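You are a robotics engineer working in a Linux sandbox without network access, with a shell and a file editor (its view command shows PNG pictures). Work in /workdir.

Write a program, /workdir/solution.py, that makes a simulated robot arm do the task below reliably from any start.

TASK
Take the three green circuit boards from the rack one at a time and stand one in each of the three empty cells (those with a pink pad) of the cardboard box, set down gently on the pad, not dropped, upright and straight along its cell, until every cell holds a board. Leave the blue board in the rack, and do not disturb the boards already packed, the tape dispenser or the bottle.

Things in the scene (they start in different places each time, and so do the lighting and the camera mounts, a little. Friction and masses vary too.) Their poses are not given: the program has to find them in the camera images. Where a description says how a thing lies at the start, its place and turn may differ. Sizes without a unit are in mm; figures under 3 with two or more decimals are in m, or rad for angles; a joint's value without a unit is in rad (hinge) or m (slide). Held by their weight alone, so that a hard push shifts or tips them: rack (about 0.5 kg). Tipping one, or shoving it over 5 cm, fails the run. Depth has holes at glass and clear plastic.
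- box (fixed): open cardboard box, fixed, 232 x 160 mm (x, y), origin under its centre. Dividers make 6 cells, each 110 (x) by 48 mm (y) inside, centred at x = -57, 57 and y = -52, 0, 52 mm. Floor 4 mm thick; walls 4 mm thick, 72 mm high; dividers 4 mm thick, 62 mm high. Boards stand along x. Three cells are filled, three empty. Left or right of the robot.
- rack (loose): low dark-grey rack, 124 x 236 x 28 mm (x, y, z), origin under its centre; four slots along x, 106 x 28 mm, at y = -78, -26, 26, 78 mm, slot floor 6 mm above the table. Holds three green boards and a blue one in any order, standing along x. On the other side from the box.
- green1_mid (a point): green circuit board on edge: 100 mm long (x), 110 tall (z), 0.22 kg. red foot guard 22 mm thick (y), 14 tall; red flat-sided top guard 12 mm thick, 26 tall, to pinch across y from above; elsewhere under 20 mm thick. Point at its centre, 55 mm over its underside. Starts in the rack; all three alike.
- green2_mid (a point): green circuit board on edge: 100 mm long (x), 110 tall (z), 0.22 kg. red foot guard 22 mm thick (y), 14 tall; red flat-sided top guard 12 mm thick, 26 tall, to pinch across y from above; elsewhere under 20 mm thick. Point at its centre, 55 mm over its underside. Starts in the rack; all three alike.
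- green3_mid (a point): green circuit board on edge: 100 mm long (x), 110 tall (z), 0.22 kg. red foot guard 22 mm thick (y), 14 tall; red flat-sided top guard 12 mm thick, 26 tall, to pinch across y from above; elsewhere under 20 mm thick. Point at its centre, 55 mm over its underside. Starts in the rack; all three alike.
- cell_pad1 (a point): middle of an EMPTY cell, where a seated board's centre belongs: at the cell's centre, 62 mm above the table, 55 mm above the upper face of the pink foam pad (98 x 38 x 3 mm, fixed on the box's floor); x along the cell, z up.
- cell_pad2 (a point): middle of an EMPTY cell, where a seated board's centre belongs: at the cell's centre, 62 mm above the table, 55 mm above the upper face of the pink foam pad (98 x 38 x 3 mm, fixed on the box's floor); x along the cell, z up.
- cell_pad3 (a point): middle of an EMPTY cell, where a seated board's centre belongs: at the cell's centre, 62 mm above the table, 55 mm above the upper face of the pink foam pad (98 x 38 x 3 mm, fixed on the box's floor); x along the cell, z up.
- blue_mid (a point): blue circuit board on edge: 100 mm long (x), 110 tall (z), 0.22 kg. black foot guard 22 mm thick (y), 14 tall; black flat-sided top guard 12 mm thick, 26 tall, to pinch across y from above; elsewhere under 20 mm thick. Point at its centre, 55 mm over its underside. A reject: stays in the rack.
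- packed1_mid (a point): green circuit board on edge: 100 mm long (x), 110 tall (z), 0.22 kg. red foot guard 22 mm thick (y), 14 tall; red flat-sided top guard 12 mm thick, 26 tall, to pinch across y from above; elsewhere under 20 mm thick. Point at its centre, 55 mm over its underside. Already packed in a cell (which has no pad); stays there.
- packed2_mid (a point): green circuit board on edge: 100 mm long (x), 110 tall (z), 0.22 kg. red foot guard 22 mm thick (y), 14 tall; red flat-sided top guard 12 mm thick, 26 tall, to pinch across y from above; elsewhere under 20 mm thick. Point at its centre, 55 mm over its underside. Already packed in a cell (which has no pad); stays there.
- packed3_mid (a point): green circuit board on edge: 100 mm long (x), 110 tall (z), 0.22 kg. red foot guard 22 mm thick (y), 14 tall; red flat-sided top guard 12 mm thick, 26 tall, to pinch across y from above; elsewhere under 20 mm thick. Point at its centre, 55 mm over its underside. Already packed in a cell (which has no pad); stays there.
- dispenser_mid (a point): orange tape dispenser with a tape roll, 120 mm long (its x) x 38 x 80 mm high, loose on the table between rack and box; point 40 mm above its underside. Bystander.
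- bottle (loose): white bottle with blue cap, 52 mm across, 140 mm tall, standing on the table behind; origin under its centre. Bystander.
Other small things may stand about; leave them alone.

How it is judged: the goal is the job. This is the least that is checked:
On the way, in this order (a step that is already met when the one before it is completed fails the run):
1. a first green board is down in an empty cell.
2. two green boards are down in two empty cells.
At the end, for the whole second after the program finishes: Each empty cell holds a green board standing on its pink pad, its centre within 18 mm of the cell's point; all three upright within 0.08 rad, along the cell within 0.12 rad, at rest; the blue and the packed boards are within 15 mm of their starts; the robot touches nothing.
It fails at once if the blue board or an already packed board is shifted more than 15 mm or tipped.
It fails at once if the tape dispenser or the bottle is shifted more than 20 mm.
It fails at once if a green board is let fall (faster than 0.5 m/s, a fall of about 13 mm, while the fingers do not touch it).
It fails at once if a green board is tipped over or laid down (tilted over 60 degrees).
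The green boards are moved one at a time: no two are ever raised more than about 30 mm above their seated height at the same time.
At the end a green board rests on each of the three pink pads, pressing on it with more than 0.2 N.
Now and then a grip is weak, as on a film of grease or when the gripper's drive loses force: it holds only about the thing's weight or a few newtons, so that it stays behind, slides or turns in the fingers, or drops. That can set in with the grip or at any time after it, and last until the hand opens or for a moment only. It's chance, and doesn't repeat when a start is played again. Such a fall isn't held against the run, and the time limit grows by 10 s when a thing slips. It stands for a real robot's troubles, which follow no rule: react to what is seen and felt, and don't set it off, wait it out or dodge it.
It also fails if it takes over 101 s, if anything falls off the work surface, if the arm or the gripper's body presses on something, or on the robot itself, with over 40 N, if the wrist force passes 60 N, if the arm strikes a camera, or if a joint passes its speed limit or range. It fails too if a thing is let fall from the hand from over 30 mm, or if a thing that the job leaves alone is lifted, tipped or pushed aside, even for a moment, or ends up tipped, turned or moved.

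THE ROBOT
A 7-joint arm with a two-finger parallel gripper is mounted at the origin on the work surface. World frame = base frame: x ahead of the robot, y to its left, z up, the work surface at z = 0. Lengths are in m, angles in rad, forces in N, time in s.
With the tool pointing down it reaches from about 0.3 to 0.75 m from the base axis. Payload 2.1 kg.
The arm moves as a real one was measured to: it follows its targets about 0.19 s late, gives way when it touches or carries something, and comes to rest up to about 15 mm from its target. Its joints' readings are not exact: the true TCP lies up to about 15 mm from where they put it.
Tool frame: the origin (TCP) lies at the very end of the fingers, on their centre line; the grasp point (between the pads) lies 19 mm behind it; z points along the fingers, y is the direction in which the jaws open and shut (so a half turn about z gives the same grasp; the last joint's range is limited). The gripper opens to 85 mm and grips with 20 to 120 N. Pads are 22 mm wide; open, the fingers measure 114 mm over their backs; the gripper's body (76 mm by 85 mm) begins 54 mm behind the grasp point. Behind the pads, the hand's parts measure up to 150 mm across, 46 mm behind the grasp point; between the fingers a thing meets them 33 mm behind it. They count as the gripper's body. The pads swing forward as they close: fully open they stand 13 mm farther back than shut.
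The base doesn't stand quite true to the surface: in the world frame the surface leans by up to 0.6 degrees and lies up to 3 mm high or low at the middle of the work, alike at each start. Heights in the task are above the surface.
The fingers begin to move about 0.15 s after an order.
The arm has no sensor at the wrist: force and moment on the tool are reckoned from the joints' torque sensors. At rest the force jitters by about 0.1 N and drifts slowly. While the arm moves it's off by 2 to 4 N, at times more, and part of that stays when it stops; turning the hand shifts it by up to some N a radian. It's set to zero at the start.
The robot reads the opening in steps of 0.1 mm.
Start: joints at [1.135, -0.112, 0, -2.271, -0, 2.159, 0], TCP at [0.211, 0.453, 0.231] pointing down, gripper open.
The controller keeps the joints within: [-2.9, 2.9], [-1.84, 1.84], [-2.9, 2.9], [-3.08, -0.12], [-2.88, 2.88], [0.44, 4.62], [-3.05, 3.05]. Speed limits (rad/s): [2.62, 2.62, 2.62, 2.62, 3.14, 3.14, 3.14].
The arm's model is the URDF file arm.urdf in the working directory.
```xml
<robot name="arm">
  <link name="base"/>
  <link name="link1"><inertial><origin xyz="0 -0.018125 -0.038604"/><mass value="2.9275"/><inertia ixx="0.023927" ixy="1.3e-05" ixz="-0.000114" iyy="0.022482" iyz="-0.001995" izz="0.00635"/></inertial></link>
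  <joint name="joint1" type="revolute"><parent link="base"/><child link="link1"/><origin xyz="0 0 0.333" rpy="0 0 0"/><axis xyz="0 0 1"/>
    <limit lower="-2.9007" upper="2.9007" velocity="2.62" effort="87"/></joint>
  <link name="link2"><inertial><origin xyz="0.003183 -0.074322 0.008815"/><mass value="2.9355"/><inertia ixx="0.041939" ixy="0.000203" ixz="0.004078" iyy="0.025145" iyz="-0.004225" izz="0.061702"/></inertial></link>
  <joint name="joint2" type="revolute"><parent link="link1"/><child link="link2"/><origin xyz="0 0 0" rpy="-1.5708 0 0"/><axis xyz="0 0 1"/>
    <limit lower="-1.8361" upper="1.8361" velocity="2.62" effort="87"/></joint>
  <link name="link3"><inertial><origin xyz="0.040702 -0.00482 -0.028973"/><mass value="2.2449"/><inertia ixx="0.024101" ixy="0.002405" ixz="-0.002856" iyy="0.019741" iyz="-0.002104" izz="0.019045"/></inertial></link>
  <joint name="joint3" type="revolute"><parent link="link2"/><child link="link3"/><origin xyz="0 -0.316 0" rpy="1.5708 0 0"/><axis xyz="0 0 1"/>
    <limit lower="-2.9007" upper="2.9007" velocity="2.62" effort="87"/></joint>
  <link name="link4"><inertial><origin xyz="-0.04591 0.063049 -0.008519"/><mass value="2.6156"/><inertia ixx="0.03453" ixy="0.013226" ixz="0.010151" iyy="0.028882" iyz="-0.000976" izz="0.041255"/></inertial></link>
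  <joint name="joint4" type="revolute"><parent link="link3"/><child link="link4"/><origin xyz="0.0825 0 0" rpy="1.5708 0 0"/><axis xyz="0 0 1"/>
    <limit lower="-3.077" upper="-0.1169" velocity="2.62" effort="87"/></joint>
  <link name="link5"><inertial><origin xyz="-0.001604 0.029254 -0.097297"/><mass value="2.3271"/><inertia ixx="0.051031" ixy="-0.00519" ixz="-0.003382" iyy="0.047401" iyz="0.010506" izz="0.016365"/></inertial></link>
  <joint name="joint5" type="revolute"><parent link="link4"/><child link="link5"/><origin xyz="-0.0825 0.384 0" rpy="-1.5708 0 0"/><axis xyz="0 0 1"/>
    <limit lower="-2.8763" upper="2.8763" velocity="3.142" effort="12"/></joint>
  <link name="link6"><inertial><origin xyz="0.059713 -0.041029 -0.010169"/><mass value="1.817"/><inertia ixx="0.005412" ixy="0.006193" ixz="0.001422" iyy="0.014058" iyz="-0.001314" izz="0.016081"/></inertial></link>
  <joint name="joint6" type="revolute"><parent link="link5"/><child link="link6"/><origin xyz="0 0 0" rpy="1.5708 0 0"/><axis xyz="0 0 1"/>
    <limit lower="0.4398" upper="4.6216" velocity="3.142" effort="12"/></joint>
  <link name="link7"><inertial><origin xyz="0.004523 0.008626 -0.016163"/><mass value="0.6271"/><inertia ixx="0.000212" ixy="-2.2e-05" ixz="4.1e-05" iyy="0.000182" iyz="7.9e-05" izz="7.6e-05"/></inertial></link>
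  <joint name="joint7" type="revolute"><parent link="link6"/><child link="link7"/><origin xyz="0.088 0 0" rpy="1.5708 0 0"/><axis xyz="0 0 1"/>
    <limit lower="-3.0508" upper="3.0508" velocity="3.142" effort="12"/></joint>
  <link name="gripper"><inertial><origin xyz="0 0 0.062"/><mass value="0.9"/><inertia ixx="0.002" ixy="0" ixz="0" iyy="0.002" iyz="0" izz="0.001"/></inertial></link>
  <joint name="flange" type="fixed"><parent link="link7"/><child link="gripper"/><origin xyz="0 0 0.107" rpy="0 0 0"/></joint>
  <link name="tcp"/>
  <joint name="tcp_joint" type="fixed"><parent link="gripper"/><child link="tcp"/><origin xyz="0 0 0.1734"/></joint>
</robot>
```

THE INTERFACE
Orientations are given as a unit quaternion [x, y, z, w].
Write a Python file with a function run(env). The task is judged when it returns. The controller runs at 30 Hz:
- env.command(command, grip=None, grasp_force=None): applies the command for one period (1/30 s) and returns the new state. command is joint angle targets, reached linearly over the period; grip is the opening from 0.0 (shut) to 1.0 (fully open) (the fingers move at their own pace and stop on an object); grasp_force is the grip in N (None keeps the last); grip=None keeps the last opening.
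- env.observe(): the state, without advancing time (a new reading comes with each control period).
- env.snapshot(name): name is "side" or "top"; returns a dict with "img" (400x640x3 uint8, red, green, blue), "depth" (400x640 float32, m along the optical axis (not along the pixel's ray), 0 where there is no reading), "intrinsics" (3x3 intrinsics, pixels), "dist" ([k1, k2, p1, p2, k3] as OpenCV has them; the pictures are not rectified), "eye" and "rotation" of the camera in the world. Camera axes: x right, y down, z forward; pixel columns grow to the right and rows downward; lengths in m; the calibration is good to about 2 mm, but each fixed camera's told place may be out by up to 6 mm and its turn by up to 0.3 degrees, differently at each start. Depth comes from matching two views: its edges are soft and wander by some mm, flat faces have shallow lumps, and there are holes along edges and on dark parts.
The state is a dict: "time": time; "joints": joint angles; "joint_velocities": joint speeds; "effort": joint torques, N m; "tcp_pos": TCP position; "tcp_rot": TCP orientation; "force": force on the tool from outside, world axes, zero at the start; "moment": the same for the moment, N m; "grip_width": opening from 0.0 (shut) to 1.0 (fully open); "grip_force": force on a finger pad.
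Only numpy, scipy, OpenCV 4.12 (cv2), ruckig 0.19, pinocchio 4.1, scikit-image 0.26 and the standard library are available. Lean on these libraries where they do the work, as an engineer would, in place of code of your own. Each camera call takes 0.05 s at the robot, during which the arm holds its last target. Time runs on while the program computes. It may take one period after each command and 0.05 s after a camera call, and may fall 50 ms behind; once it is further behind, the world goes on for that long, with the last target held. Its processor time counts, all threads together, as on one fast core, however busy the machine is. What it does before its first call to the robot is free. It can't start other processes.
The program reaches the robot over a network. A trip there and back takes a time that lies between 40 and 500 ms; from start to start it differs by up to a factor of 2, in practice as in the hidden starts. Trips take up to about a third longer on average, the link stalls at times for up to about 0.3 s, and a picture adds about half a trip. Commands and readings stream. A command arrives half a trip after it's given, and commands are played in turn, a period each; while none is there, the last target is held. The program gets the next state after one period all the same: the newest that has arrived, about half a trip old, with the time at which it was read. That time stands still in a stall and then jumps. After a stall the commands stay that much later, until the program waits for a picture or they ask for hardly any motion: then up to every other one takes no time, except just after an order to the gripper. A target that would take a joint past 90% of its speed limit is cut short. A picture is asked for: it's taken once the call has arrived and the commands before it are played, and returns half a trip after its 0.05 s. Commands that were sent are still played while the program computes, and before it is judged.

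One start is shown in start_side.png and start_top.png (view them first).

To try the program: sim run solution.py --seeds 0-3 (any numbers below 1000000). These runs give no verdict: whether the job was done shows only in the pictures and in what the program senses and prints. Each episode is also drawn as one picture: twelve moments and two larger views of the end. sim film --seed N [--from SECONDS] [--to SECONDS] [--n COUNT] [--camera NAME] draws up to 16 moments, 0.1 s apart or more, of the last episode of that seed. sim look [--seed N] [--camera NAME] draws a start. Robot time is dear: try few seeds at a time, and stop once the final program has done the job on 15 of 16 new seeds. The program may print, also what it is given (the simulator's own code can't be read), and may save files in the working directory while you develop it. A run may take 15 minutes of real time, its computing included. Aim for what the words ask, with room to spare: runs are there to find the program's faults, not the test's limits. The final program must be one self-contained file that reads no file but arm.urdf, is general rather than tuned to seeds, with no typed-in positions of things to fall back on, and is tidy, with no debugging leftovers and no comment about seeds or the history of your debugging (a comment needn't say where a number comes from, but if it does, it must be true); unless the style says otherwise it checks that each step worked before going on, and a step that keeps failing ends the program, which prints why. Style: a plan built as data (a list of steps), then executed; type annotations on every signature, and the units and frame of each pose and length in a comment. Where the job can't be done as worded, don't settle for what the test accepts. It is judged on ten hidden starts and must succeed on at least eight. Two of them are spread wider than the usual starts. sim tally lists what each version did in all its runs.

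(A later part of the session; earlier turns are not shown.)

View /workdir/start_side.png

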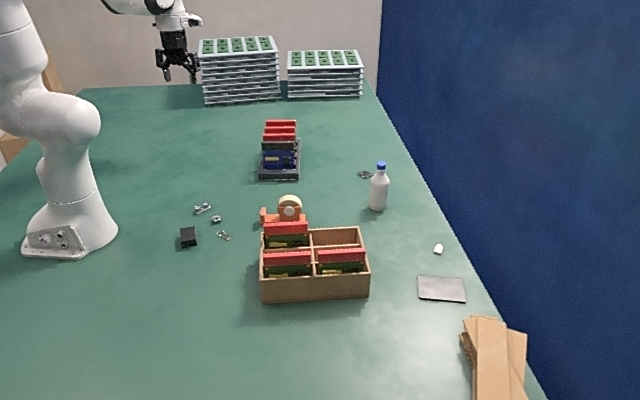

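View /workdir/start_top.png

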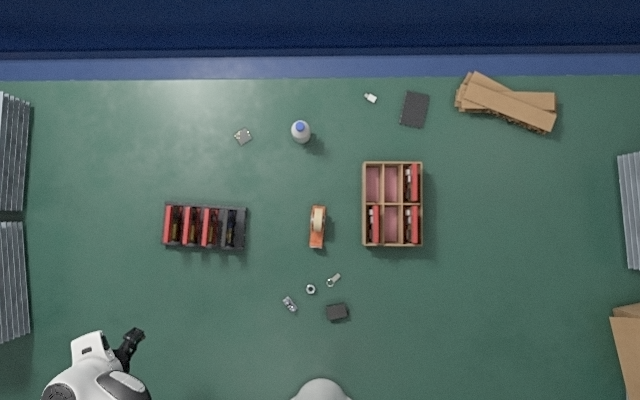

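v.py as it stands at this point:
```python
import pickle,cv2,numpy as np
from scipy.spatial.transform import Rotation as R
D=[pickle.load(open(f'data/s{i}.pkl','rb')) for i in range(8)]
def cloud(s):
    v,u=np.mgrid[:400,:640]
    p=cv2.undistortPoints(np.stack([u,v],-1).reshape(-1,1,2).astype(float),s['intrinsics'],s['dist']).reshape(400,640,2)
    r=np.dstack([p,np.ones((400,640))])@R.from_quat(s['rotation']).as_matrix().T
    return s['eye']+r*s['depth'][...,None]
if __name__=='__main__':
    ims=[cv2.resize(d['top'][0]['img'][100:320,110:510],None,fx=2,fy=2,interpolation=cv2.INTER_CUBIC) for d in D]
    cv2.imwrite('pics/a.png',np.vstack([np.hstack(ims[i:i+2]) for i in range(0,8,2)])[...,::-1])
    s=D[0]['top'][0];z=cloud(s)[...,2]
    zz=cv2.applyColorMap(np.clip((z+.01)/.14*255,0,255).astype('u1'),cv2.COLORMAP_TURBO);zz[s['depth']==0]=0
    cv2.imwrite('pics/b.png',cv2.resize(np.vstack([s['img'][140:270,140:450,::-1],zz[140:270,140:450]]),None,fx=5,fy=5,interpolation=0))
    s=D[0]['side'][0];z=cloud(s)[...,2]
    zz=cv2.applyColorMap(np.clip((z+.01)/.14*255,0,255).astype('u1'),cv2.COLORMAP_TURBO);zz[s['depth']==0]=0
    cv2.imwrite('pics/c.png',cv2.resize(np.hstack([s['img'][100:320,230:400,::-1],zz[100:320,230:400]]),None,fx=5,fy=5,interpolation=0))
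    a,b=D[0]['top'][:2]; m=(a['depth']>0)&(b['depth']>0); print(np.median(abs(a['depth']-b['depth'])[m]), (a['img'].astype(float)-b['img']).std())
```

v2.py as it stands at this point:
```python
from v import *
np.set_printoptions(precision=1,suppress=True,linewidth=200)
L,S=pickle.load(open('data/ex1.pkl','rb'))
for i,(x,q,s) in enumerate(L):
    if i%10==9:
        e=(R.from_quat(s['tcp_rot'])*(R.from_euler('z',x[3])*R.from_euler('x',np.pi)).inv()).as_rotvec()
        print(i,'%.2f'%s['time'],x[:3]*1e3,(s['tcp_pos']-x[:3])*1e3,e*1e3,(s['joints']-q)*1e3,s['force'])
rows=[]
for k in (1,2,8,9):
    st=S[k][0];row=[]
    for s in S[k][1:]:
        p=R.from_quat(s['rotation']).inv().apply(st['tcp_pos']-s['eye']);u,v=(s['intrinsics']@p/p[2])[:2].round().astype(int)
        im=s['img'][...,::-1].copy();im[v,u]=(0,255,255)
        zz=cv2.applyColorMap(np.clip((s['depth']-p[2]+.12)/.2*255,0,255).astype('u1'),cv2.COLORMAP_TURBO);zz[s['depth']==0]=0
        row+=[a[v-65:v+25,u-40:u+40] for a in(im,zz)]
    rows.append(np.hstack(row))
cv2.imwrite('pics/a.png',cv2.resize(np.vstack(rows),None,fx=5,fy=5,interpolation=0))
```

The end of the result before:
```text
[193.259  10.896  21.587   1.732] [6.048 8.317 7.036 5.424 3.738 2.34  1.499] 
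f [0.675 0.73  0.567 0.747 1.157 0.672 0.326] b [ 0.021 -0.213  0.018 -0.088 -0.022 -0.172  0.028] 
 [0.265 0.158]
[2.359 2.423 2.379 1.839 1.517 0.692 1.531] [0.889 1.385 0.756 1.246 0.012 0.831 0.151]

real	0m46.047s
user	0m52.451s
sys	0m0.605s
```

```bash
cd /workdir; cat > p1.py <<'E'
"""Move three green circuit boards from the rack into the empty cells of the box.

The top camera maps the boards and the box. The side camera, registered to that map on the
boards standing nearby, measures where the fingers and the held board really are. The last
millimetres of each set-down are done by touch.

Units are m, rad, N and s throughout; px marks image pixels. A Pose is a 4x4 transform.
Frames:
  base   the robot's own frame, in which it reports its TCP
  table  the base frame levelled so that the work surface is z = 0
  tool   origin at the TCP, z along the fingers, y across the jaws
  hand   the tool frame turned half about x, so that z is up when the fingers point down
  board  origin in the middle of the underside, x along the board, z up
  box    origin under the centre, x along the cells, z up
"""
from __future__ import annotations

import itertools
from collections import deque
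from dataclasses import dataclass, field
from typing import Any, Callable, Sequence

import cv2
import numpy as np
import pinocchio as pin
from scipy import ndimage, optimize
from scipy.spatial.transform import Rotation

Array = np.ndarray
Pose = np.ndarray
State = dict[str, Any]

# Heights above the table, m.
SLOT_FLOOR = 0.006
PAD_TOP = 0.007
WALL_TOP = 0.072
DIVIDER_TOP = 0.062
# Sizes, m.
BOARD_LENGTH = 0.100
BOARD_HEIGHT = 0.110
GUARD_THICKNESS = 0.012
FULL_OPENING = 0.085
# Cell centres (x, y), m, box frame.
CELLS = list(itertools.product((-0.057, 0.057), (-0.052, 0.0, 0.052)))


class StepFailed(Exception):
    """A step did not have its intended effect; the message says why."""


# ---------------------------------------------------------------- geometry

def pose(x: float = 0.0, y: float = 0.0, z: float = 0.0,
         yaw: float = 0.0, pitch: float = 0.0) -> Pose:
    """Transform from a shift (m) and turns about z and then the new y (rad)."""
    result = np.eye(4)
    result[:3, :3] = pin.rpy.rpyToMatrix(0.0, float(pitch), float(yaw))
    result[:3, 3] = x, y, z
    return result


def transform(poses: Array, points: Array) -> Array:
    """Points (n, 3; m) carried into the parent frame of one pose or of a stack of poses."""
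    return points @ np.swapaxes(poses[..., :3, :3], -1, -2) + poses[..., None, :3, 3]


def relative(frame: Pose, other: Pose) -> Pose:
    """The pose `other` expressed in `frame`; both are given in a common frame."""
    return np.linalg.inv(frame) @ other


def at_height(place: Pose, z: float) -> Pose:
    """The same pose moved vertically to height z (m, in the pose's parent frame)."""
    return pose(z=z - place[2, 3]) @ place


def grid(*axes: Sequence[float]) -> Array:
    """Every combination of the values on the axes, one per row."""
    return np.array(list(itertools.product(*axes)), dtype=float)


@dataclass(frozen=True)
class Shape:
    """What a camera can match of a thing; all points in m, in the thing's own frame."""
    blocks: list[Array]  # corners of convex blocks with a visible outline
    face: Array          # points well inside a flat face on the +y side, for reading depth
    colour: str          # key into View.colours
    level: float         # least value of that colour on the blocks


TOP_GUARD = grid((-0.05, 0.05), (-0.006, 0.006), (0.084, 0.110))
FOOT_GUARD = grid((-0.05, 0.05), (-0.011, 0.011), (0.0, 0.014))
GUARD_FACE = grid(np.r_[-0.04:-0.02:8j, 0.02:0.04:8j], [0.006], (0.093, 0.096, 0.099))
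BOARD_TOP = Shape([TOP_GUARD[1::2]], np.empty((0, 3)), "red", 35.0)
STANDING_BOARD = Shape([TOP_GUARD], GUARD_FACE, "red", 30.0)
HELD_BOARD = Shape([TOP_GUARD, FOOT_GUARD], GUARD_FACE, "red", 25.0)
SHUT_FINGERS = Shape([grid((-0.011, 0.011), (-0.008, 0.008), (0.0, 0.034))],
                     grid((-0.003, 0.0, 0.003), [0.008], np.r_[0.008:0.022:6j]), "dark", 190.0)


# ---------------------------------------------------------------- vision

class View:
    """One picture, with its camera's pose (m, table frame)."""

    def __init__(self, shot: dict[str, Any], camera: Pose) -> None:
        self.camera = camera
        self.intrinsics, self.dist, self.depth = shot["intrinsics"], shot["dist"], shot["depth"]
        r, g, b = cv2.split(shot["img"].astype(np.float32))
        light = 0.3 * r + 0.6 * g + 0.1 * b
        self.colours = {"red": r - g - np.maximum(g - b, 0.0), "tan": np.minimum(r - g, g - b),
                        "light": light, "dark": 255.0 - light}

    def project(self, points: Array) -> tuple[Array, Array]:
        """Pixels (px) and depths along the optical axis (m) of points (m, table frame)."""
        local = (points - self.camera[:3, 3]) @ self.camera[:3, :3]
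        pixels, _ = cv2.projectPoints(local.reshape(-1, 3), np.zeros(3), np.zeros(3),
                                      self.intrinsics, self.dist)
        return pixels.reshape(*points.shape[:-1], 2), local[..., 2]

    def points(self, mask: Array) -> tuple[Array, Array]:
        """Masked pixels that have a depth (px), and their points (m, table frame)."""
        pixels = np.argwhere(mask & (self.depth > 0))[:, ::-1]
        if len(pixels) == 0:
            return pixels, np.empty((0, 3))
        flat = cv2.undistortPoints(np.ascontiguousarray(pixels[:, None], dtype=float),
                                   self.intrinsics, self.dist)[:, 0]
        local = np.c_[flat, np.ones(len(flat))] * self.depth[pixels[:, 1], pixels[:, 0], None]
        return pixels, transform(self.camera, local)


def sample(image: Array, pixels: Array, order: int = 1) -> Array:
    """Image values at pixels (..., 2; px), zero outside the picture."""
    return ndimage.map_coordinates(image, [pixels[..., 1], pixels[..., 0]], order=order)


def level_camera(shot: dict[str, Any]) -> tuple[Pose, Pose]:
    """Fit the work surface: the camera's pose (table frame) and the table's (base frame)."""
    told = pose(*shot["eye"])
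    told[:3, :3] = Rotation.from_quat(shot["rotation"]).as_matrix()
    sparse = np.zeros(shot["depth"].shape, bool)
    sparse[::3, ::3] = True
    _, points = View(shot, told).points(sparse)
    points = points[(points[:, 0] > 0.2) & (np.hypot(points[:, 0], points[:, 1]) < 0.8)]
    design = np.c_[points[:, :2], np.ones(len(points))]
    plane = np.zeros(3)
    for band in (0.03, 0.012, 0.008, 0.008):  # m either side of the plane
        near = np.abs(points[:, 2] - design @ plane) < band
        plane = np.linalg.lstsq(design[near], points[near, 2], rcond=None)[0]
    table = pose(z=plane[2])
    table[:3, :3] = pin.exp3(np.array([plane[1], -plane[0], 0.0]))
    return relative(table, told), table


def outline(view: View, shape: Shape, place: Pose) -> tuple[Array, Array]:
    """Outline of a shape at `place` (table frame): points (m, own frame), outward normals."""
    points, normals = [], []
    for corners in shape.blocks:
        pixels, _ = view.project(transform(place, corners))
        hull = cv2.convexHull(pixels.astype(np.float32), returnPoints=False).ravel()
        for i, j in zip(hull, np.roll(hull, -1)):
            side = pixels[j] - pixels[i]
            length = np.linalg.norm(side)  # px
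            if length > 3.0:
                shares = np.linspace(1.3 / length, 1 - 1.3 / length, min(int(length) - 1, 14))
                points.extend(corners[i] + shares[:, None] * (corners[j] - corners[i]))
                normals.extend([np.array([side[1], -side[0]]) / length] * len(shares))
    return np.array(points), np.array(normals)


def find_edges(view: View, shape: Shape, pixels: Array, normals: Array,
               reach: float) -> tuple[Array, Array]:
    """Where the shape's colour ends within `reach` (px) along each normal, and which count."""
    step = 0.25  # px
    offsets = np.arange(-reach - 1.0, reach + 1.0 + step, step)
    values = sample(view.colours[shape.colour],
                    pixels[:, None] + offsets[:, None] * normals[:, None])
    fall = -ndimage.gaussian_filter1d(values, 0.6 / step, order=1, mode="nearest") / step
    best = fall.argmax(axis=1)
    rows = np.arange(len(best))
    inside = values[rows, np.maximum(best - 6, 0)]
    outside = values[rows, np.minimum(best + 6, len(offsets) - 1)]
    clear = ((np.abs(offsets[best]) <= reach) & (inside > shape.level)
             & (outside < shape.level + 20.0) & (inside - outside > 25.0))
    return pixels + offsets[best, None] * normals, clear


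def refine(view: View, shape: Shape, guess: Pose, spread: Sequence[float],
           clutter: Sequence[Pose] = ()) -> tuple[Pose, float]:
    """Fit a shape to colour edges and depth: its pose, and the share of its outline matched.

    Poses are in the table frame. `spread` is how far the guess may be off in x, y, z (m), yaw
    and pitch (rad), in its own frame. Edges near the guards of `clutter` boards are ignored.
    """
    ignored = np.zeros(view.depth.shape, np.uint8)
    for board in clutter:
        corners = view.project(transform(board, TOP_GUARD))[0].round().astype(np.int32)
        cv2.fillConvexPoly(ignored, cv2.convexHull(corners), 1)
    ignored = cv2.dilate(ignored, np.ones((5, 5), np.uint8))
    face = shape.face * [1.0, np.sign(relative(guess, view.camera)[1, 3]), 1.0]

    def misfit(change: Array, points: Array, normals: Array, edges: Array,
               probes: Array, depths: Array) -> Array:
        pixels, ranges = view.project(transform(guess @ pose(*change * spread),
                                                np.vstack([points, probes])))
        across = ((pixels[:len(points)] - edges) * normals).sum(axis=1)  # px
        return np.r_[across / 0.5, (ranges[len(points):] - depths) / 0.007, change]

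    change = np.zeros(5)
    for reach in (3.0, 2.0, 1.5):  # px
        place = guess @ pose(*change * spread)
        points, normals = outline(view, shape, place)
        pixels, _ = view.project(transform(place, points))
        edges, clear = find_edges(view, shape, pixels, normals, reach)
        usable = sample(ignored, pixels, 0) == 0
        clear &= usable
        if clear.sum() < 6:
            return guess, 0.0
        face_pixels, expected = view.project(transform(place, np.vstack([face, points[:1]])))
        depths = sample(view.depth, face_pixels, 0)[:-1]
        near = np.abs(depths - expected[:-1]) < 0.03
        fit = optimize.least_squares(
            misfit, change, loss="soft_l1", max_nfev=8, ftol=1e-3,
            args=(points[clear], normals[clear], edges[clear], face[near], depths[near]))
        change = fit.x
    matched = np.abs(fit.fun[:clear.sum()]) < 2.0
    return guess @ pose(*change * spread), float(matched.sum() / usable.sum())


def search(view: View, shape: Shape, guess: Pose, pitches: Sequence[float] = (0.0,)) -> Pose:
    """Coarse pose (table frame) of a shape up to 30 mm from the guess within its x-z plane."""
    cell, half, reach = 0.002, 0.17, 15  # m per raster cell, m to the raster's edge, cells
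    _, points = view.points(view.colours[shape.colour] > shape.level)
    local = transform(np.linalg.inv(guess), points)
    local = local[(np.abs(local) < [half, 0.03, half]).all(axis=1)]
    size = round(2 * half / cell) + 1
    seen = np.zeros((size, size), np.float32)
    seen[tuple(np.round((local[:, [2, 0]] + half) / cell).astype(int).T)] = 1.0
    seen = cv2.morphologyEx(seen, cv2.MORPH_CLOSE, np.ones((3, 3), np.uint8))
    best_score, best = 0.0, guess
    for pitch in pitches:
        middle = shape.blocks[0].mean(axis=0)
        turn = pose(*middle, pitch=pitch) @ pose(*-middle)
        model = np.zeros_like(seen)
        for corners in shape.blocks:
            flat = np.round((transform(turn, corners)[:, [0, 2]] + half) / cell)
            cv2.fillConvexPoly(model, cv2.convexHull(flat.astype(np.int32)), 1.0)
        model = 1.5 * model - 0.5 * cv2.dilate(model, np.ones((4, 7), np.uint8), anchor=(3, 0))
        scores = cv2.matchTemplate(seen, model[reach:-reach, reach:-reach], cv2.TM_CCORR)
        _, score, _, (column, row) = cv2.minMaxLoc(scores)
        if score > best_score:
            best_score = score
            best = guess @ pose(x=(column - reach) * cell, z=(row - reach) * cell) @ turn
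    return best


def find_boards(top: View) -> list[Pose]:
    """Poses (m, table frame) of all upright green boards, from their red top guards."""
    pixels, points = top.points(top.colours["red"] > BOARD_TOP.level)
    high = (points[:, 2] > 0.09) & (points[:, 2] < 0.15)
    pixels, points = pixels[high], points[high]
    mask = np.zeros(top.depth.shape, np.uint8)
    mask[pixels[:, 1], pixels[:, 0]] = 1
    mask[(top.colours["red"] > 2 * BOARD_TOP.level) & (top.depth == 0)] = 1
    labels = cv2.connectedComponents(mask)[1][pixels[:, 1], pixels[:, 0]]
    boards = []
    for label in np.flatnonzero(np.bincount(labels) > 40):
        blob = points[labels == label, :2]
        middle = blob.mean(axis=0)
        axis = np.linalg.eigh(np.cov(blob.T))[1][:, 1]
        axis *= np.sign(axis @ middle)
        along = (blob - middle) @ axis
        count = round(np.ptp(along) / BOARD_LENGTH)  # boards end to end may merge into one blob
        for index in range(count):
            centre = middle + axis * (along.min() + np.ptp(along) * (index + 0.5) / count)
            guess = pose(*centre, SLOT_FLOOR, np.arctan2(axis[1], axis[0]))
            board, matched = refine(top, BOARD_TOP, guess, (0.01, 0.01, 0.0, 0.2, 0.0))
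            if matched > 0.4:
                boards.append(board)
    return boards


def find_box(top: View, boards: Sequence[Pose]) -> Pose:
    """The box's pose (m, table frame), from the bright upper edges of walls and dividers."""
    along, across = np.linspace(-0.105, 0.105, 16), np.linspace(-0.07, 0.07, 24)
    lengthwise = np.vstack([grid(along, (-0.078, 0.078), [WALL_TOP]),
                            grid(along, (-0.026, 0.026), [DIVIDER_TOP])])
    crosswise = np.vstack([grid((-0.114, 0.114), across, [WALL_TOP]),
                           grid([0.0], across, [DIVIDER_TOP])])
    rim = np.vstack([lengthwise, crosswise])  # m, box frame
    normals = np.repeat([[0.0, 1.0, 0.0], [1.0, 0.0, 0.0]], [len(lengthwise), len(crosswise)], 0)
    cardboard = cv2.GaussianBlur((top.colours["tan"] > 8.0).astype(np.float32), (0, 0), 1.5)

    def contrast(image: Array, places: Array, width: float) -> Array:
        probes = np.vstack([rim, rim + width * normals, rim - width * normals])
        on, left, right = np.split(sample(image, top.project(transform(places, probes))[0]), 3, -1)
        return (on - (left + right) / 2).mean(axis=-1)

    def climb(image: Array, start: Pose, width: float) -> tuple[float, Pose]:
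        fit = optimize.minimize(
            lambda v: -contrast(image, start @ pose(v[0], v[1], 0.0, 10 * v[2]), width),
            np.zeros(3), method="Nelder-Mead",
            options={"initial_simplex": np.eye(4, 3) * width / 3, "xatol": 1e-4, "fatol": 1.0})
        return -fit.fun, start @ pose(fit.x[0], fit.x[1], 0.0, 10 * fit.x[2])

    if not boards:
        raise StepFailed("no green board is in view")
    starts = np.array([at_height(board, 0.0) @ pose(-x, -y) for board in boards for x, y in CELLS])
    likely = starts[np.argsort(-contrast(cardboard, starts, 0.016))[:4]]
    score, box = max((climb(cardboard, start, 0.016) for start in likely), key=lambda c: c[0])
    if score < 0.2:
        raise StepFailed("the box was not found")
    return climb(cv2.GaussianBlur(top.colours["light"], (0, 0), 0.6), box, 0.005)[1]


def cell_of(box: Pose, board: Pose) -> int | None:
    """Index of the cell that a board stands in, if any; both poses in the table frame."""
    inside = (np.abs(relative(box, board)[:2, 3] - CELLS) < [0.04, 0.026]).all(axis=1)
    return int(inside.argmax()) if inside.any() else None


def shows_pad(top: View, box: Pose, cell: int) -> bool:
    """Whether a pink pad is visible on the floor of a cell; `box` is in the table frame."""
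    probes = grid(np.linspace(-0.04, 0.04, 9), np.linspace(-0.015, 0.015, 7), [PAD_TOP])
    pixels, depths = top.project(transform(box @ pose(*CELLS[cell]), probes))
    pink = sample(top.colours["red"], pixels) > 20.0
    return bool(np.mean(pink & (sample(top.depth, pixels, 0) > depths - 0.03)) > 0.15)


def register(side: View, boards: Sequence[Pose]) -> Pose:
    """Side camera pose (table frame), shifted to agree with the top camera on these boards."""
    shifts = []
    for board in boards:
        seen, matched = refine(side, STANDING_BOARD, search(side, STANDING_BOARD, board),
                               (0.02, 0.02, 0.02, 0.01, 0.0))
        if matched > 0.3:
            shifts.append(board[:3, 3] - seen[:3, 3])
    if not shifts:
        raise StepFailed("the side camera does not show the boards that the top camera does")
    return pose(*np.median(shifts, axis=0)) @ side.camera
E
cat > t1.py <<'E'
from p1 import *
import pickle,time
from v import D
np.set_printoptions(precision=1,suppress=True,linewidth=200)
def yaw(T): return np.arctan2(T[1,0],T[0,0])
for d in D:
    t=time.process_time()
    top=View(d['top'][0],level_camera(d['top'][0])[0]);side=View(d['side'][0],level_camera(d['side'][0])[0])
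    B=find_boards(top);t1=time.process_time();box=find_box(top,B)
    print(len(B),box[:2,3]*1e3,'%.3f'%yaw(box),[int(shows_pad(top,box,c)) for c in range(6)],t1-t,time.process_time()-t1)
    top2=View(d['top'][1],top.camera);print('  rep',(find_box(top2,B)-box)[:2,3]*1e3)
    for b in sorted(B,key=lambda b:cell_of(box,b) is None):
        c=cell_of(box,b);t=time.process_time()
        g=search(side,STANDING_BOARD,b);s,m=refine(side,STANDING_BOARD,g,(.02,.02,.02,.01,0))
        print('  ',c,(relative(box,b)[:2,3]-CELLS[c])*1e3 if c is not None else b[:2,3]*1e3,'%.3f'%yaw(b),(g-b)[:3,3]*1e3,(s-b)[:3,3]*1e3,'%.2f %.2f'%(m,time.process_time()-t))
L,S=pickle.load(open('data/ex1.pkl','rb'));cam,tab=level_camera(S[0][1])
for st,s,_ in S[2:9]:
    H=pose(*st['tcp_pos']);H[:3,:3]=Rotation.from_quat(st['tcp_rot']).as_matrix()@np.diag([1,-1,-1]);H=relative(tab,H)
    v=View(s,cam);g=search(v,SHUT_FINGERS,H);f,m=refine(v,SHUT_FINGERS,g,(.02,.02,.02,0,0));print(H[:3,3]*1e3,(g-H)[:3,3]*1e3,(f-H)[:3,3]*1e3,m)
E
OMP_NUM_THREADS=1 python t1.py
```

```text
6 [ 552.4 -167.3] -0.345 [1, 0, 1, 0, 1, 0] 0.11351426300000012 0.05554654200000009
  rep [-0.  0.]
   5 [-1.1 -0.1] -0.341 [-5.7  2.  -4. ] [-4.4 -0.9 -2.3] 0.83 0.02
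   3 [0.4 1. ] -0.338 [-5.7  2.   0. ] [-5.1 -2.7 -1.3] 0.83 0.02
   1 [-1.1 -0.3] -0.344 [-5.6  2.   0. ] [-3.3 -3.1 -1.2] 0.94 0.01
   None [651.4 307.5] 0.662 [-4.7 -3.7  0. ] [-7.8  0.6 -0.1] 0.95 0.02
   None [587.2 388.2] 0.670 [-1.6 -1.2 -4. ] [-7.2 -5.9  3.5] 0.68 0.01
   None [555.1 428.3] 0.676 [-1.6 -1.3 -2. ] [-6.9 -2.8  2. ] 0.72 0.01
6 [615.4 189. ] 0.313 [1, 1, 1, 1, 1, 1] 0.091471517 0.05230055
  rep [0. 0.]
   3 [-0.8  0.9] 0.308 [ 7.6  2.4 -4. ] [  6.6 -16.6  -0.7] 1.00 0.02
   1 [-1.5  0.6] 0.298 [ 9.6  2.9 -4. ] [  8.3 -14.8  -1.6] 0.71 0.02
   2 [-1.5  0.1] 0.300 [ 9.6  3.  -6. ] [  8.6 -15.7  -1.2] 0.66 0.01
   None [ 500.2 -116.7] -0.374 [ 7.4 -2.9 -2. ] [  5.2 -13.8  -0.6] 0.69 0.01
   None [ 462.7 -212.2] -0.371 [ 9.3 -3.6  0. ] [  5.6 -15.   -0.1] 0.88 0.02
   None [ 443.7 -260.4] -0.373 [ 5.6 -2.2  0. ] [  5.8 -16.3  -0.8] 0.62 0.02
6 [ 571.6 -226.2] -0.285 [0, 0, 0, 1, 1, 1] 0.0720516379999998 0.044759357
  rep [ 0. -0.]
   2 [-1.5  0.4] -0.288 [-3.8  1.1 -6. ] [-0.   2.5 -1.7] 0.79 0.02
   1 [-1.7  1.1] -0.287 [-3.8  1.1 -2. ] [ 0.2  1.3 -1.9] 0.81 0.01
   0 [-1.   1.7] -0.285 [-3.8  1.1 -2. ] [-1.2  1.  -2.3] 0.90 0.01
   None [475.  245.5] -0.301 [-3.8  1.2 -2. ] [-2.5  3.4 -0.2] 0.53 0.01
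   None [460.3 196.1] -0.301 [-9.6  3.   0. ] [-3.7  3.2 -0.6] 0.42 0.01
   None [444.9 146.6] -0.302 [-7.6  2.4  0. ] [-3.4  3.6  0.3] 0.64 0.01
5 [483.3 231. ] 0.058 [1, 1, 1, 1, 1, 1] 0.07709298899999961 0.052658761
  rep [-0. -0.]
   5 [ 0.3 -1.3] 0.066 [ 2.   0.1 -6. ] [ 2.  10.4 -1.5] 0.97 0.02
   1 [-0.1 -0.7] 0.052 [ 2.   0.1 -2. ] [ 1.5  6.4 -0.2] 0.67 0.01
   0 [-0.  -0.2] 0.057 [ 0.  0. -2.] [ 0.8  7.7 -1.2] 0.57 0.01
   None [ 497.3 -269.9] -0.319 [-1.9  0.6  0. ] [1.2 6.3 0.4] 1.00 0.02
   None [ 480.8 -318.4] -0.326 [0. 0. 0.] [1.3 4.4 0.6] 0.96 0.02
6 [ 539.4 -211.2] -0.300 [1, 0, 1, 0, 0, 1] 0.07951191999999985 0.04622029800000016
  rep [-0.1  0. ]
   4 [0.5 1. ] -0.306 [ 0.  0. -4.] [ 2.5  0.2 -1.5] 0.98 0.02
   3 [0.1 1. ] -0.297 [ 0.  0. -2.] [ 2.3 -1.  -2. ] 1.00 0.01
   1 [-1.5  0.8] -0.300 [ 1.9 -0.6 -2. ] [ 3.2 -3.  -0.8] 0.98 0.01
   None [625.4 177.3] -0.317 [-3.8  1.2 -4. ] [-0.6 -0.8  1.2] 0.68 0.01
   None [610.  128.3] -0.324 [-1.9  0.6  0. ] [-0.1 -1.   0.3] 0.39 0.01
   None [593.3  79.2] -0.325 [0. 0. 0.] [ 0.6 -2.3  2.6] 0.71 0.01
6 [594.1 174. ] -0.157 [0, 1, 1, 1, 0, 0] 0.06901293700000011 0.043805906999999866
  rep [ 0.1 -0. ]
   5 [-0.7 -0.4] -0.156 [-2.   0.3  2. ] [-1.4 -3.3 -0.2] 0.62 0.01
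   4 [-0.5  0.4] -0.160 [-2.   0.3 -2. ] [ 1.  -0.5 -2. ] 0.62 0.01
   0 [-0.7  0.6] -0.175 [ 3.9 -0.7 -4. ] [ 0.3 -2.1 -1.5] 0.98 0.01
   None [ 675.2 -189.7] -0.513 [-1.7  1.  -2. ] [ 0.8 -2.1  1.2] 0.90 0.01
   None [ 649.8 -234.6] -0.504 [ 0.  0. -2.] [ 1.  -2.7 -0. ] 0.80 0.01
   None [ 625.1 -279.1] -0.512 [0. 0. 0.] [ 1.4 -3.1 -1.2] 0.80 0.01
6 [ 514.8 -328.3] -0.085 [0, 1, 0, 1, 1, 0] 0.07163933700000014 0.04816077799999974
  rep [ 0. -0.]
   5 [0.6 1.7] -0.088 [0. 0. 0.] [ 2.6  6.  -1.5] 0.48 0.01
   2 [-0.   1.9] -0.089 [0. 0. 0.] [ 3.3  6.2 -1.5] 0.60 0.01
   0 [0.2 2.4] -0.088 [ 2.  -0.2  0. ] [ 2.3  6.9 -3.3] 0.36 0.01
   None [623.6 225.8] -0.023 [ 2. -0. -2.] [5.8 9.2 1.1] 0.40 0.01
   None [622.6 174.3] -0.027 [-2.   0.1  0. ] [-2.   0.1  0. ] 0.00 0.00
   None [620.4  70.9] -0.035 [-2.   0.1  0. ] [ 5.3 10.5  1.4] 0.48 0.02
6 [579.1 194.5] -0.192 [0, 0, 1, 1, 0, 1] 0.07014523800000028 0.045111077000000055
  rep [ 0.  -0.1]
   4 [ 0.7 -0.6] -0.187 [-5.9  1.1 -4. ] [-4.  -0.1 -1.5] 0.90 0.01
   1 [-0.7 -0.9] -0.192 [-5.9  1.1 -2. ] [-4.1  0.4 -1.3] 0.62 0.01
   0 [-0.3 -0.2] -0.193 [-5.9  1.2 -4. ] [-3.5  0.  -1.9] 0.64 0.01
   None [ 475.9 -145.6] 0.182 [-5.9 -1.1  0. ] [-4.6  2.  -0.4] 0.44 0.01
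   None [465.5 -94.6] 0.182 [-3.9 -0.7  0. ] [-3.4  1.7  0.5] 0.63 0.01
   None [446.8   7.5] 0.171 [-5.9 -1.   0. ] [-3.8  0.9  0.7] 0.98 0.01
[516.9 298.  164.9] [-9.9 -6.7  0. ] [-7.8 -3.6  0.1] 0.53125
[526.9 300.4 164.8] [ 0.1 -0.  -6. ] [-7.7 -1.5 -0.9] 0.46875
[529.9 307.1 164.5] [ -1.5  -1.1 -12. ] [ -8.7   1.3 -14.4] 0.21875
[527.1 305.5 161.7] [-5.  -3.4 -0. ] [-7.4  2.7 -1.5] 0.5625
[522.1 303.6 262.7] [-5.  -3.4  3.9] [-6.9 -4.8 -0.8] 0.4117647058823529
[ 445.6 -243.6  268.5] [-3.8  1.3 12. ] [  2.1 -11.1  22.3] 0.30357142857142855
[ 450.3 -247.   172.6] [-1.9  0.6  2. ] [-1.1 -0.2  0.6] 0.5384615384615384
```

```bash
cd /workdir; cat > dbg.py <<'E'
import cv2,numpy as np
def tile(M,v,shape,place,w=36,h=30,k=5,feat=True,cz=None):
    pts,n=M.outline(v,shape,place);px=v.project(M.transform(place,pts))[0];e,ok=M.find_edges(v,shape,px,n,1.5)
    c=px.mean(0).round().astype(int);o=c-[w,h];out=[]
    f=v.colours[shape.colour];f=np.clip((f-shape.level)*2+128,0,255).astype('u1')
    for im in [v.img[...,::-1]]+([cv2.applyColorMap(f,cv2.COLORMAP_TURBO)] if feat else []):
        out.append(cv2.resize(cv2.getRectSubPix(np.ascontiguousarray(im),(2*w,2*h),(c[0]-.5,c[1]-.5)),None,fx=k,fy=k,interpolation=0))
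    for p,q,g in zip(px,e,ok):
        cv2.circle(out[0],tuple(((p-o+.5)*k).astype(int)),1,(0,255,255) if g else (255,0,0),-1)
    return np.hstack(out)
def sheet(T,n,f='pics/a.png'):
    while len(T)%n:T.append(T[0]*0)
    cv2.imwrite(f,np.vstack([np.hstack(T[i:i+n]) for i in range(0,len(T),n)]))
def V(M,s,cam=None):
    v=M.View(s,M.level_camera(s)[0] if cam is None else cam);v.img=s['img'];return v
E
cat > t2.py <<'E'
import p1 as M,pickle
from p1 import *
from dbg import *
from v import D
T=[]
for i in(6,4):
    d=D[i];top=V(M,d['top'][0]);side=V(M,d['side'][0]);B=sorted(find_boards(top),key=lambda b:b[1,3])
    for b in B[1],B[4]: T.append(tile(M,side,STANDING_BOARD,refine(side,STANDING_BOARD,search(side,STANDING_BOARD,b),(.02,.02,.02,.01,0))[0]))
top=V(M,D[3]['top'][0]);B=sorted(find_boards(top),key=lambda b:b[1,3]);T+=[tile(M,top,BOARD_TOP,B[i]) for i in(1,3)]
L,S=pickle.load(open('data/ex1.pkl','rb'));cam,tab=level_camera(S[0][1])
for st,s,_ in S[5:9]:
    H=pose(*st['tcp_pos']);H[:3,:3]=Rotation.from_quat(st['tcp_rot']).as_matrix()@np.diag([1,-1,-1]);H=relative(tab,H)
    v=V(M,s,cam);g=search(v,SHUT_FINGERS,H);f,m=refine(v,SHUT_FINGERS,g,(.02,.02,.02,0,0));T.append(tile(M,v,SHUT_FINGERS,f))
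sheet(T,2)
E
python t2.py
```

View /workdir/pics/a.png

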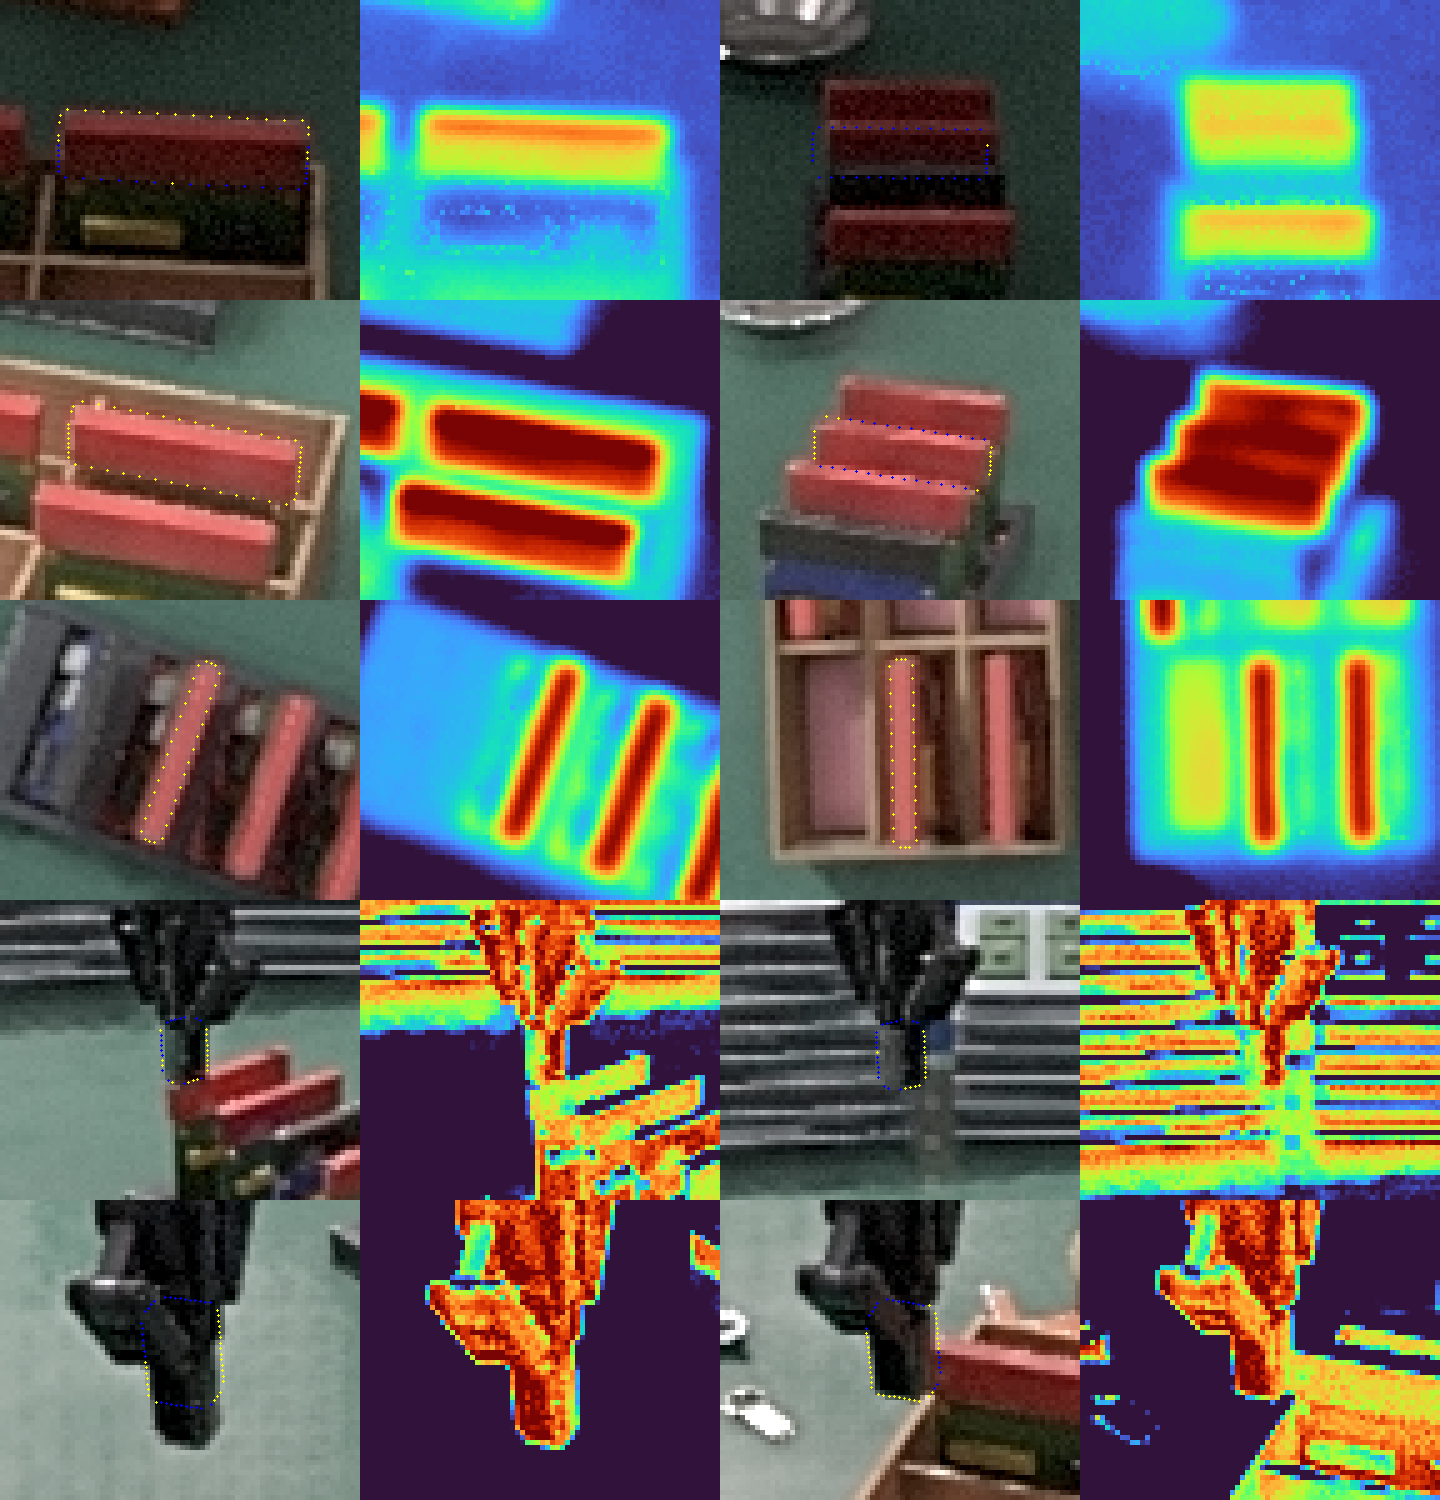

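```bash
cd /workdir; cat > t3.py <<'E'
import p1 as M,pickle
from p1 import *
from dbg import *
from v import D
np.set_printoptions(precision=1,suppress=True,linewidth=200)
L,S=pickle.load(open('data/ex1.pkl','rb'));cam,tab=level_camera(S[0][1]);T=[]
for st,s,_ in S[2:9]:
    H=pose(*st['tcp_pos']);H[:3,:3]=Rotation.from_quat(st['tcp_rot']).as_matrix()@np.diag([1,-1,-1]);H=relative(tab,H)
    v=V(M,s,cam);P=transform(np.linalg.inv(H),v.points(v.depth>0)[1]);P=P[(abs(P)<[.06,.06,.08]).all(1)]
    im=np.zeros((400,600,3),'u1')
    for a in(0,1):
        cv2.line(im,(150+300*a,0),(150+300*a,400),(0,90,0));cv2.line(im,(0,300),(600,300),(0,90,0))
        for p in P:cv2.circle(im,(int(150+300*a+p[a]*3000),int(300-p[2]*3000)),1,(255,255,255),-1)
    T.append(im)
    P=P[(abs(P)<[.035,.035,.045]).all(1)&(P[:,2]>-.025)];z=np.sort(P[:,2])[4];Q=P[(P[:,2]<z+.022)];print(len(Q),z*1e3,np.median(Q,0)*1e3,np.percentile(Q[:,0],[5,95])*1e3)
sheet(T,3)
for d in D:
  print([np.median(s['img'][120:330,150:450].mean(2)).round() for c in('top','side') for s in d[c]])
top=V(M,D[3]['top'][0]);z=np.zeros((400,640));px,P=top.points(top.depth>0);z[px[:,1],px[:,0]]=P[:,2]
cv2.imwrite('pics/b.png',cv2.resize(np.dstack([top.depth==0,z>.09,top.colours['red']>35]).astype('u1')[180:280,370:490]*255,None,fx=6,fy=6,interpolation=0))
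E
python t3.py
```

View /workdir/pics/a.png

View /workdir/pics/b.png

```text
38 -5.8720892698053415 [-6.8  1.6  7. ] [-15.   15.5]
38 -8.45076079612514 [-5.3  3.1  3.5] [-10.9  11.6]
28 -8.918402808015397 [-1.8  0.1  2.5] [-11.3  19.4]
32 -14.529715726381731 [-1.1 12.2 -4.2] [-12.5  20.8]
47 0.38998194297279465 [-6.9  1.  12.5] [-13.8  17.8]
47 -10.676046352721125 [ 4.3 -1.3  2.4] [-8.1  6.3]
45 -15.279659666551455 [-0.5  9.4  1.5] [-15.4   5.3]
[np.float64(110.0), np.float64(110.0), np.float64(110.0), np.float64(114.0), np.float64(114.0), np.float64(114.0)]
[np.float64(113.0), np.float64(113.0), np.float64(113.0), np.float64(103.0), np.float64(103.0), np.float64(103.0)]
[np.float64(105.0), np.float64(105.0), np.float64(105.0), np.float64(122.0), np.float64(122.0), np.float64(122.0)]
[np.float64(104.0), np.float64(104.0), np.float64(104.0), np.float64(107.0), np.float64(107.0), np.float64(107.0)]
[np.float64(110.0), np.float64(110.0), np.float64(110.0), np.float64(114.0), np.float64(114.0), np.float64(114.0)]
[np.float64(107.0), np.float64(107.0), np.float64(107.0), np.float64(118.0), np.float64(118.0), np.float64(118.0)]
[np.float64(108.0), np.float64(108.0), np.float64(108.0), np.float64(47.0), np.float64(47.0), np.float64(47.0)]
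[np.float64(106.0), np.float64(106.0), np.float64(106.0), np.float64(113.0), np.float64(113.0), np.float64(113.0)]
```

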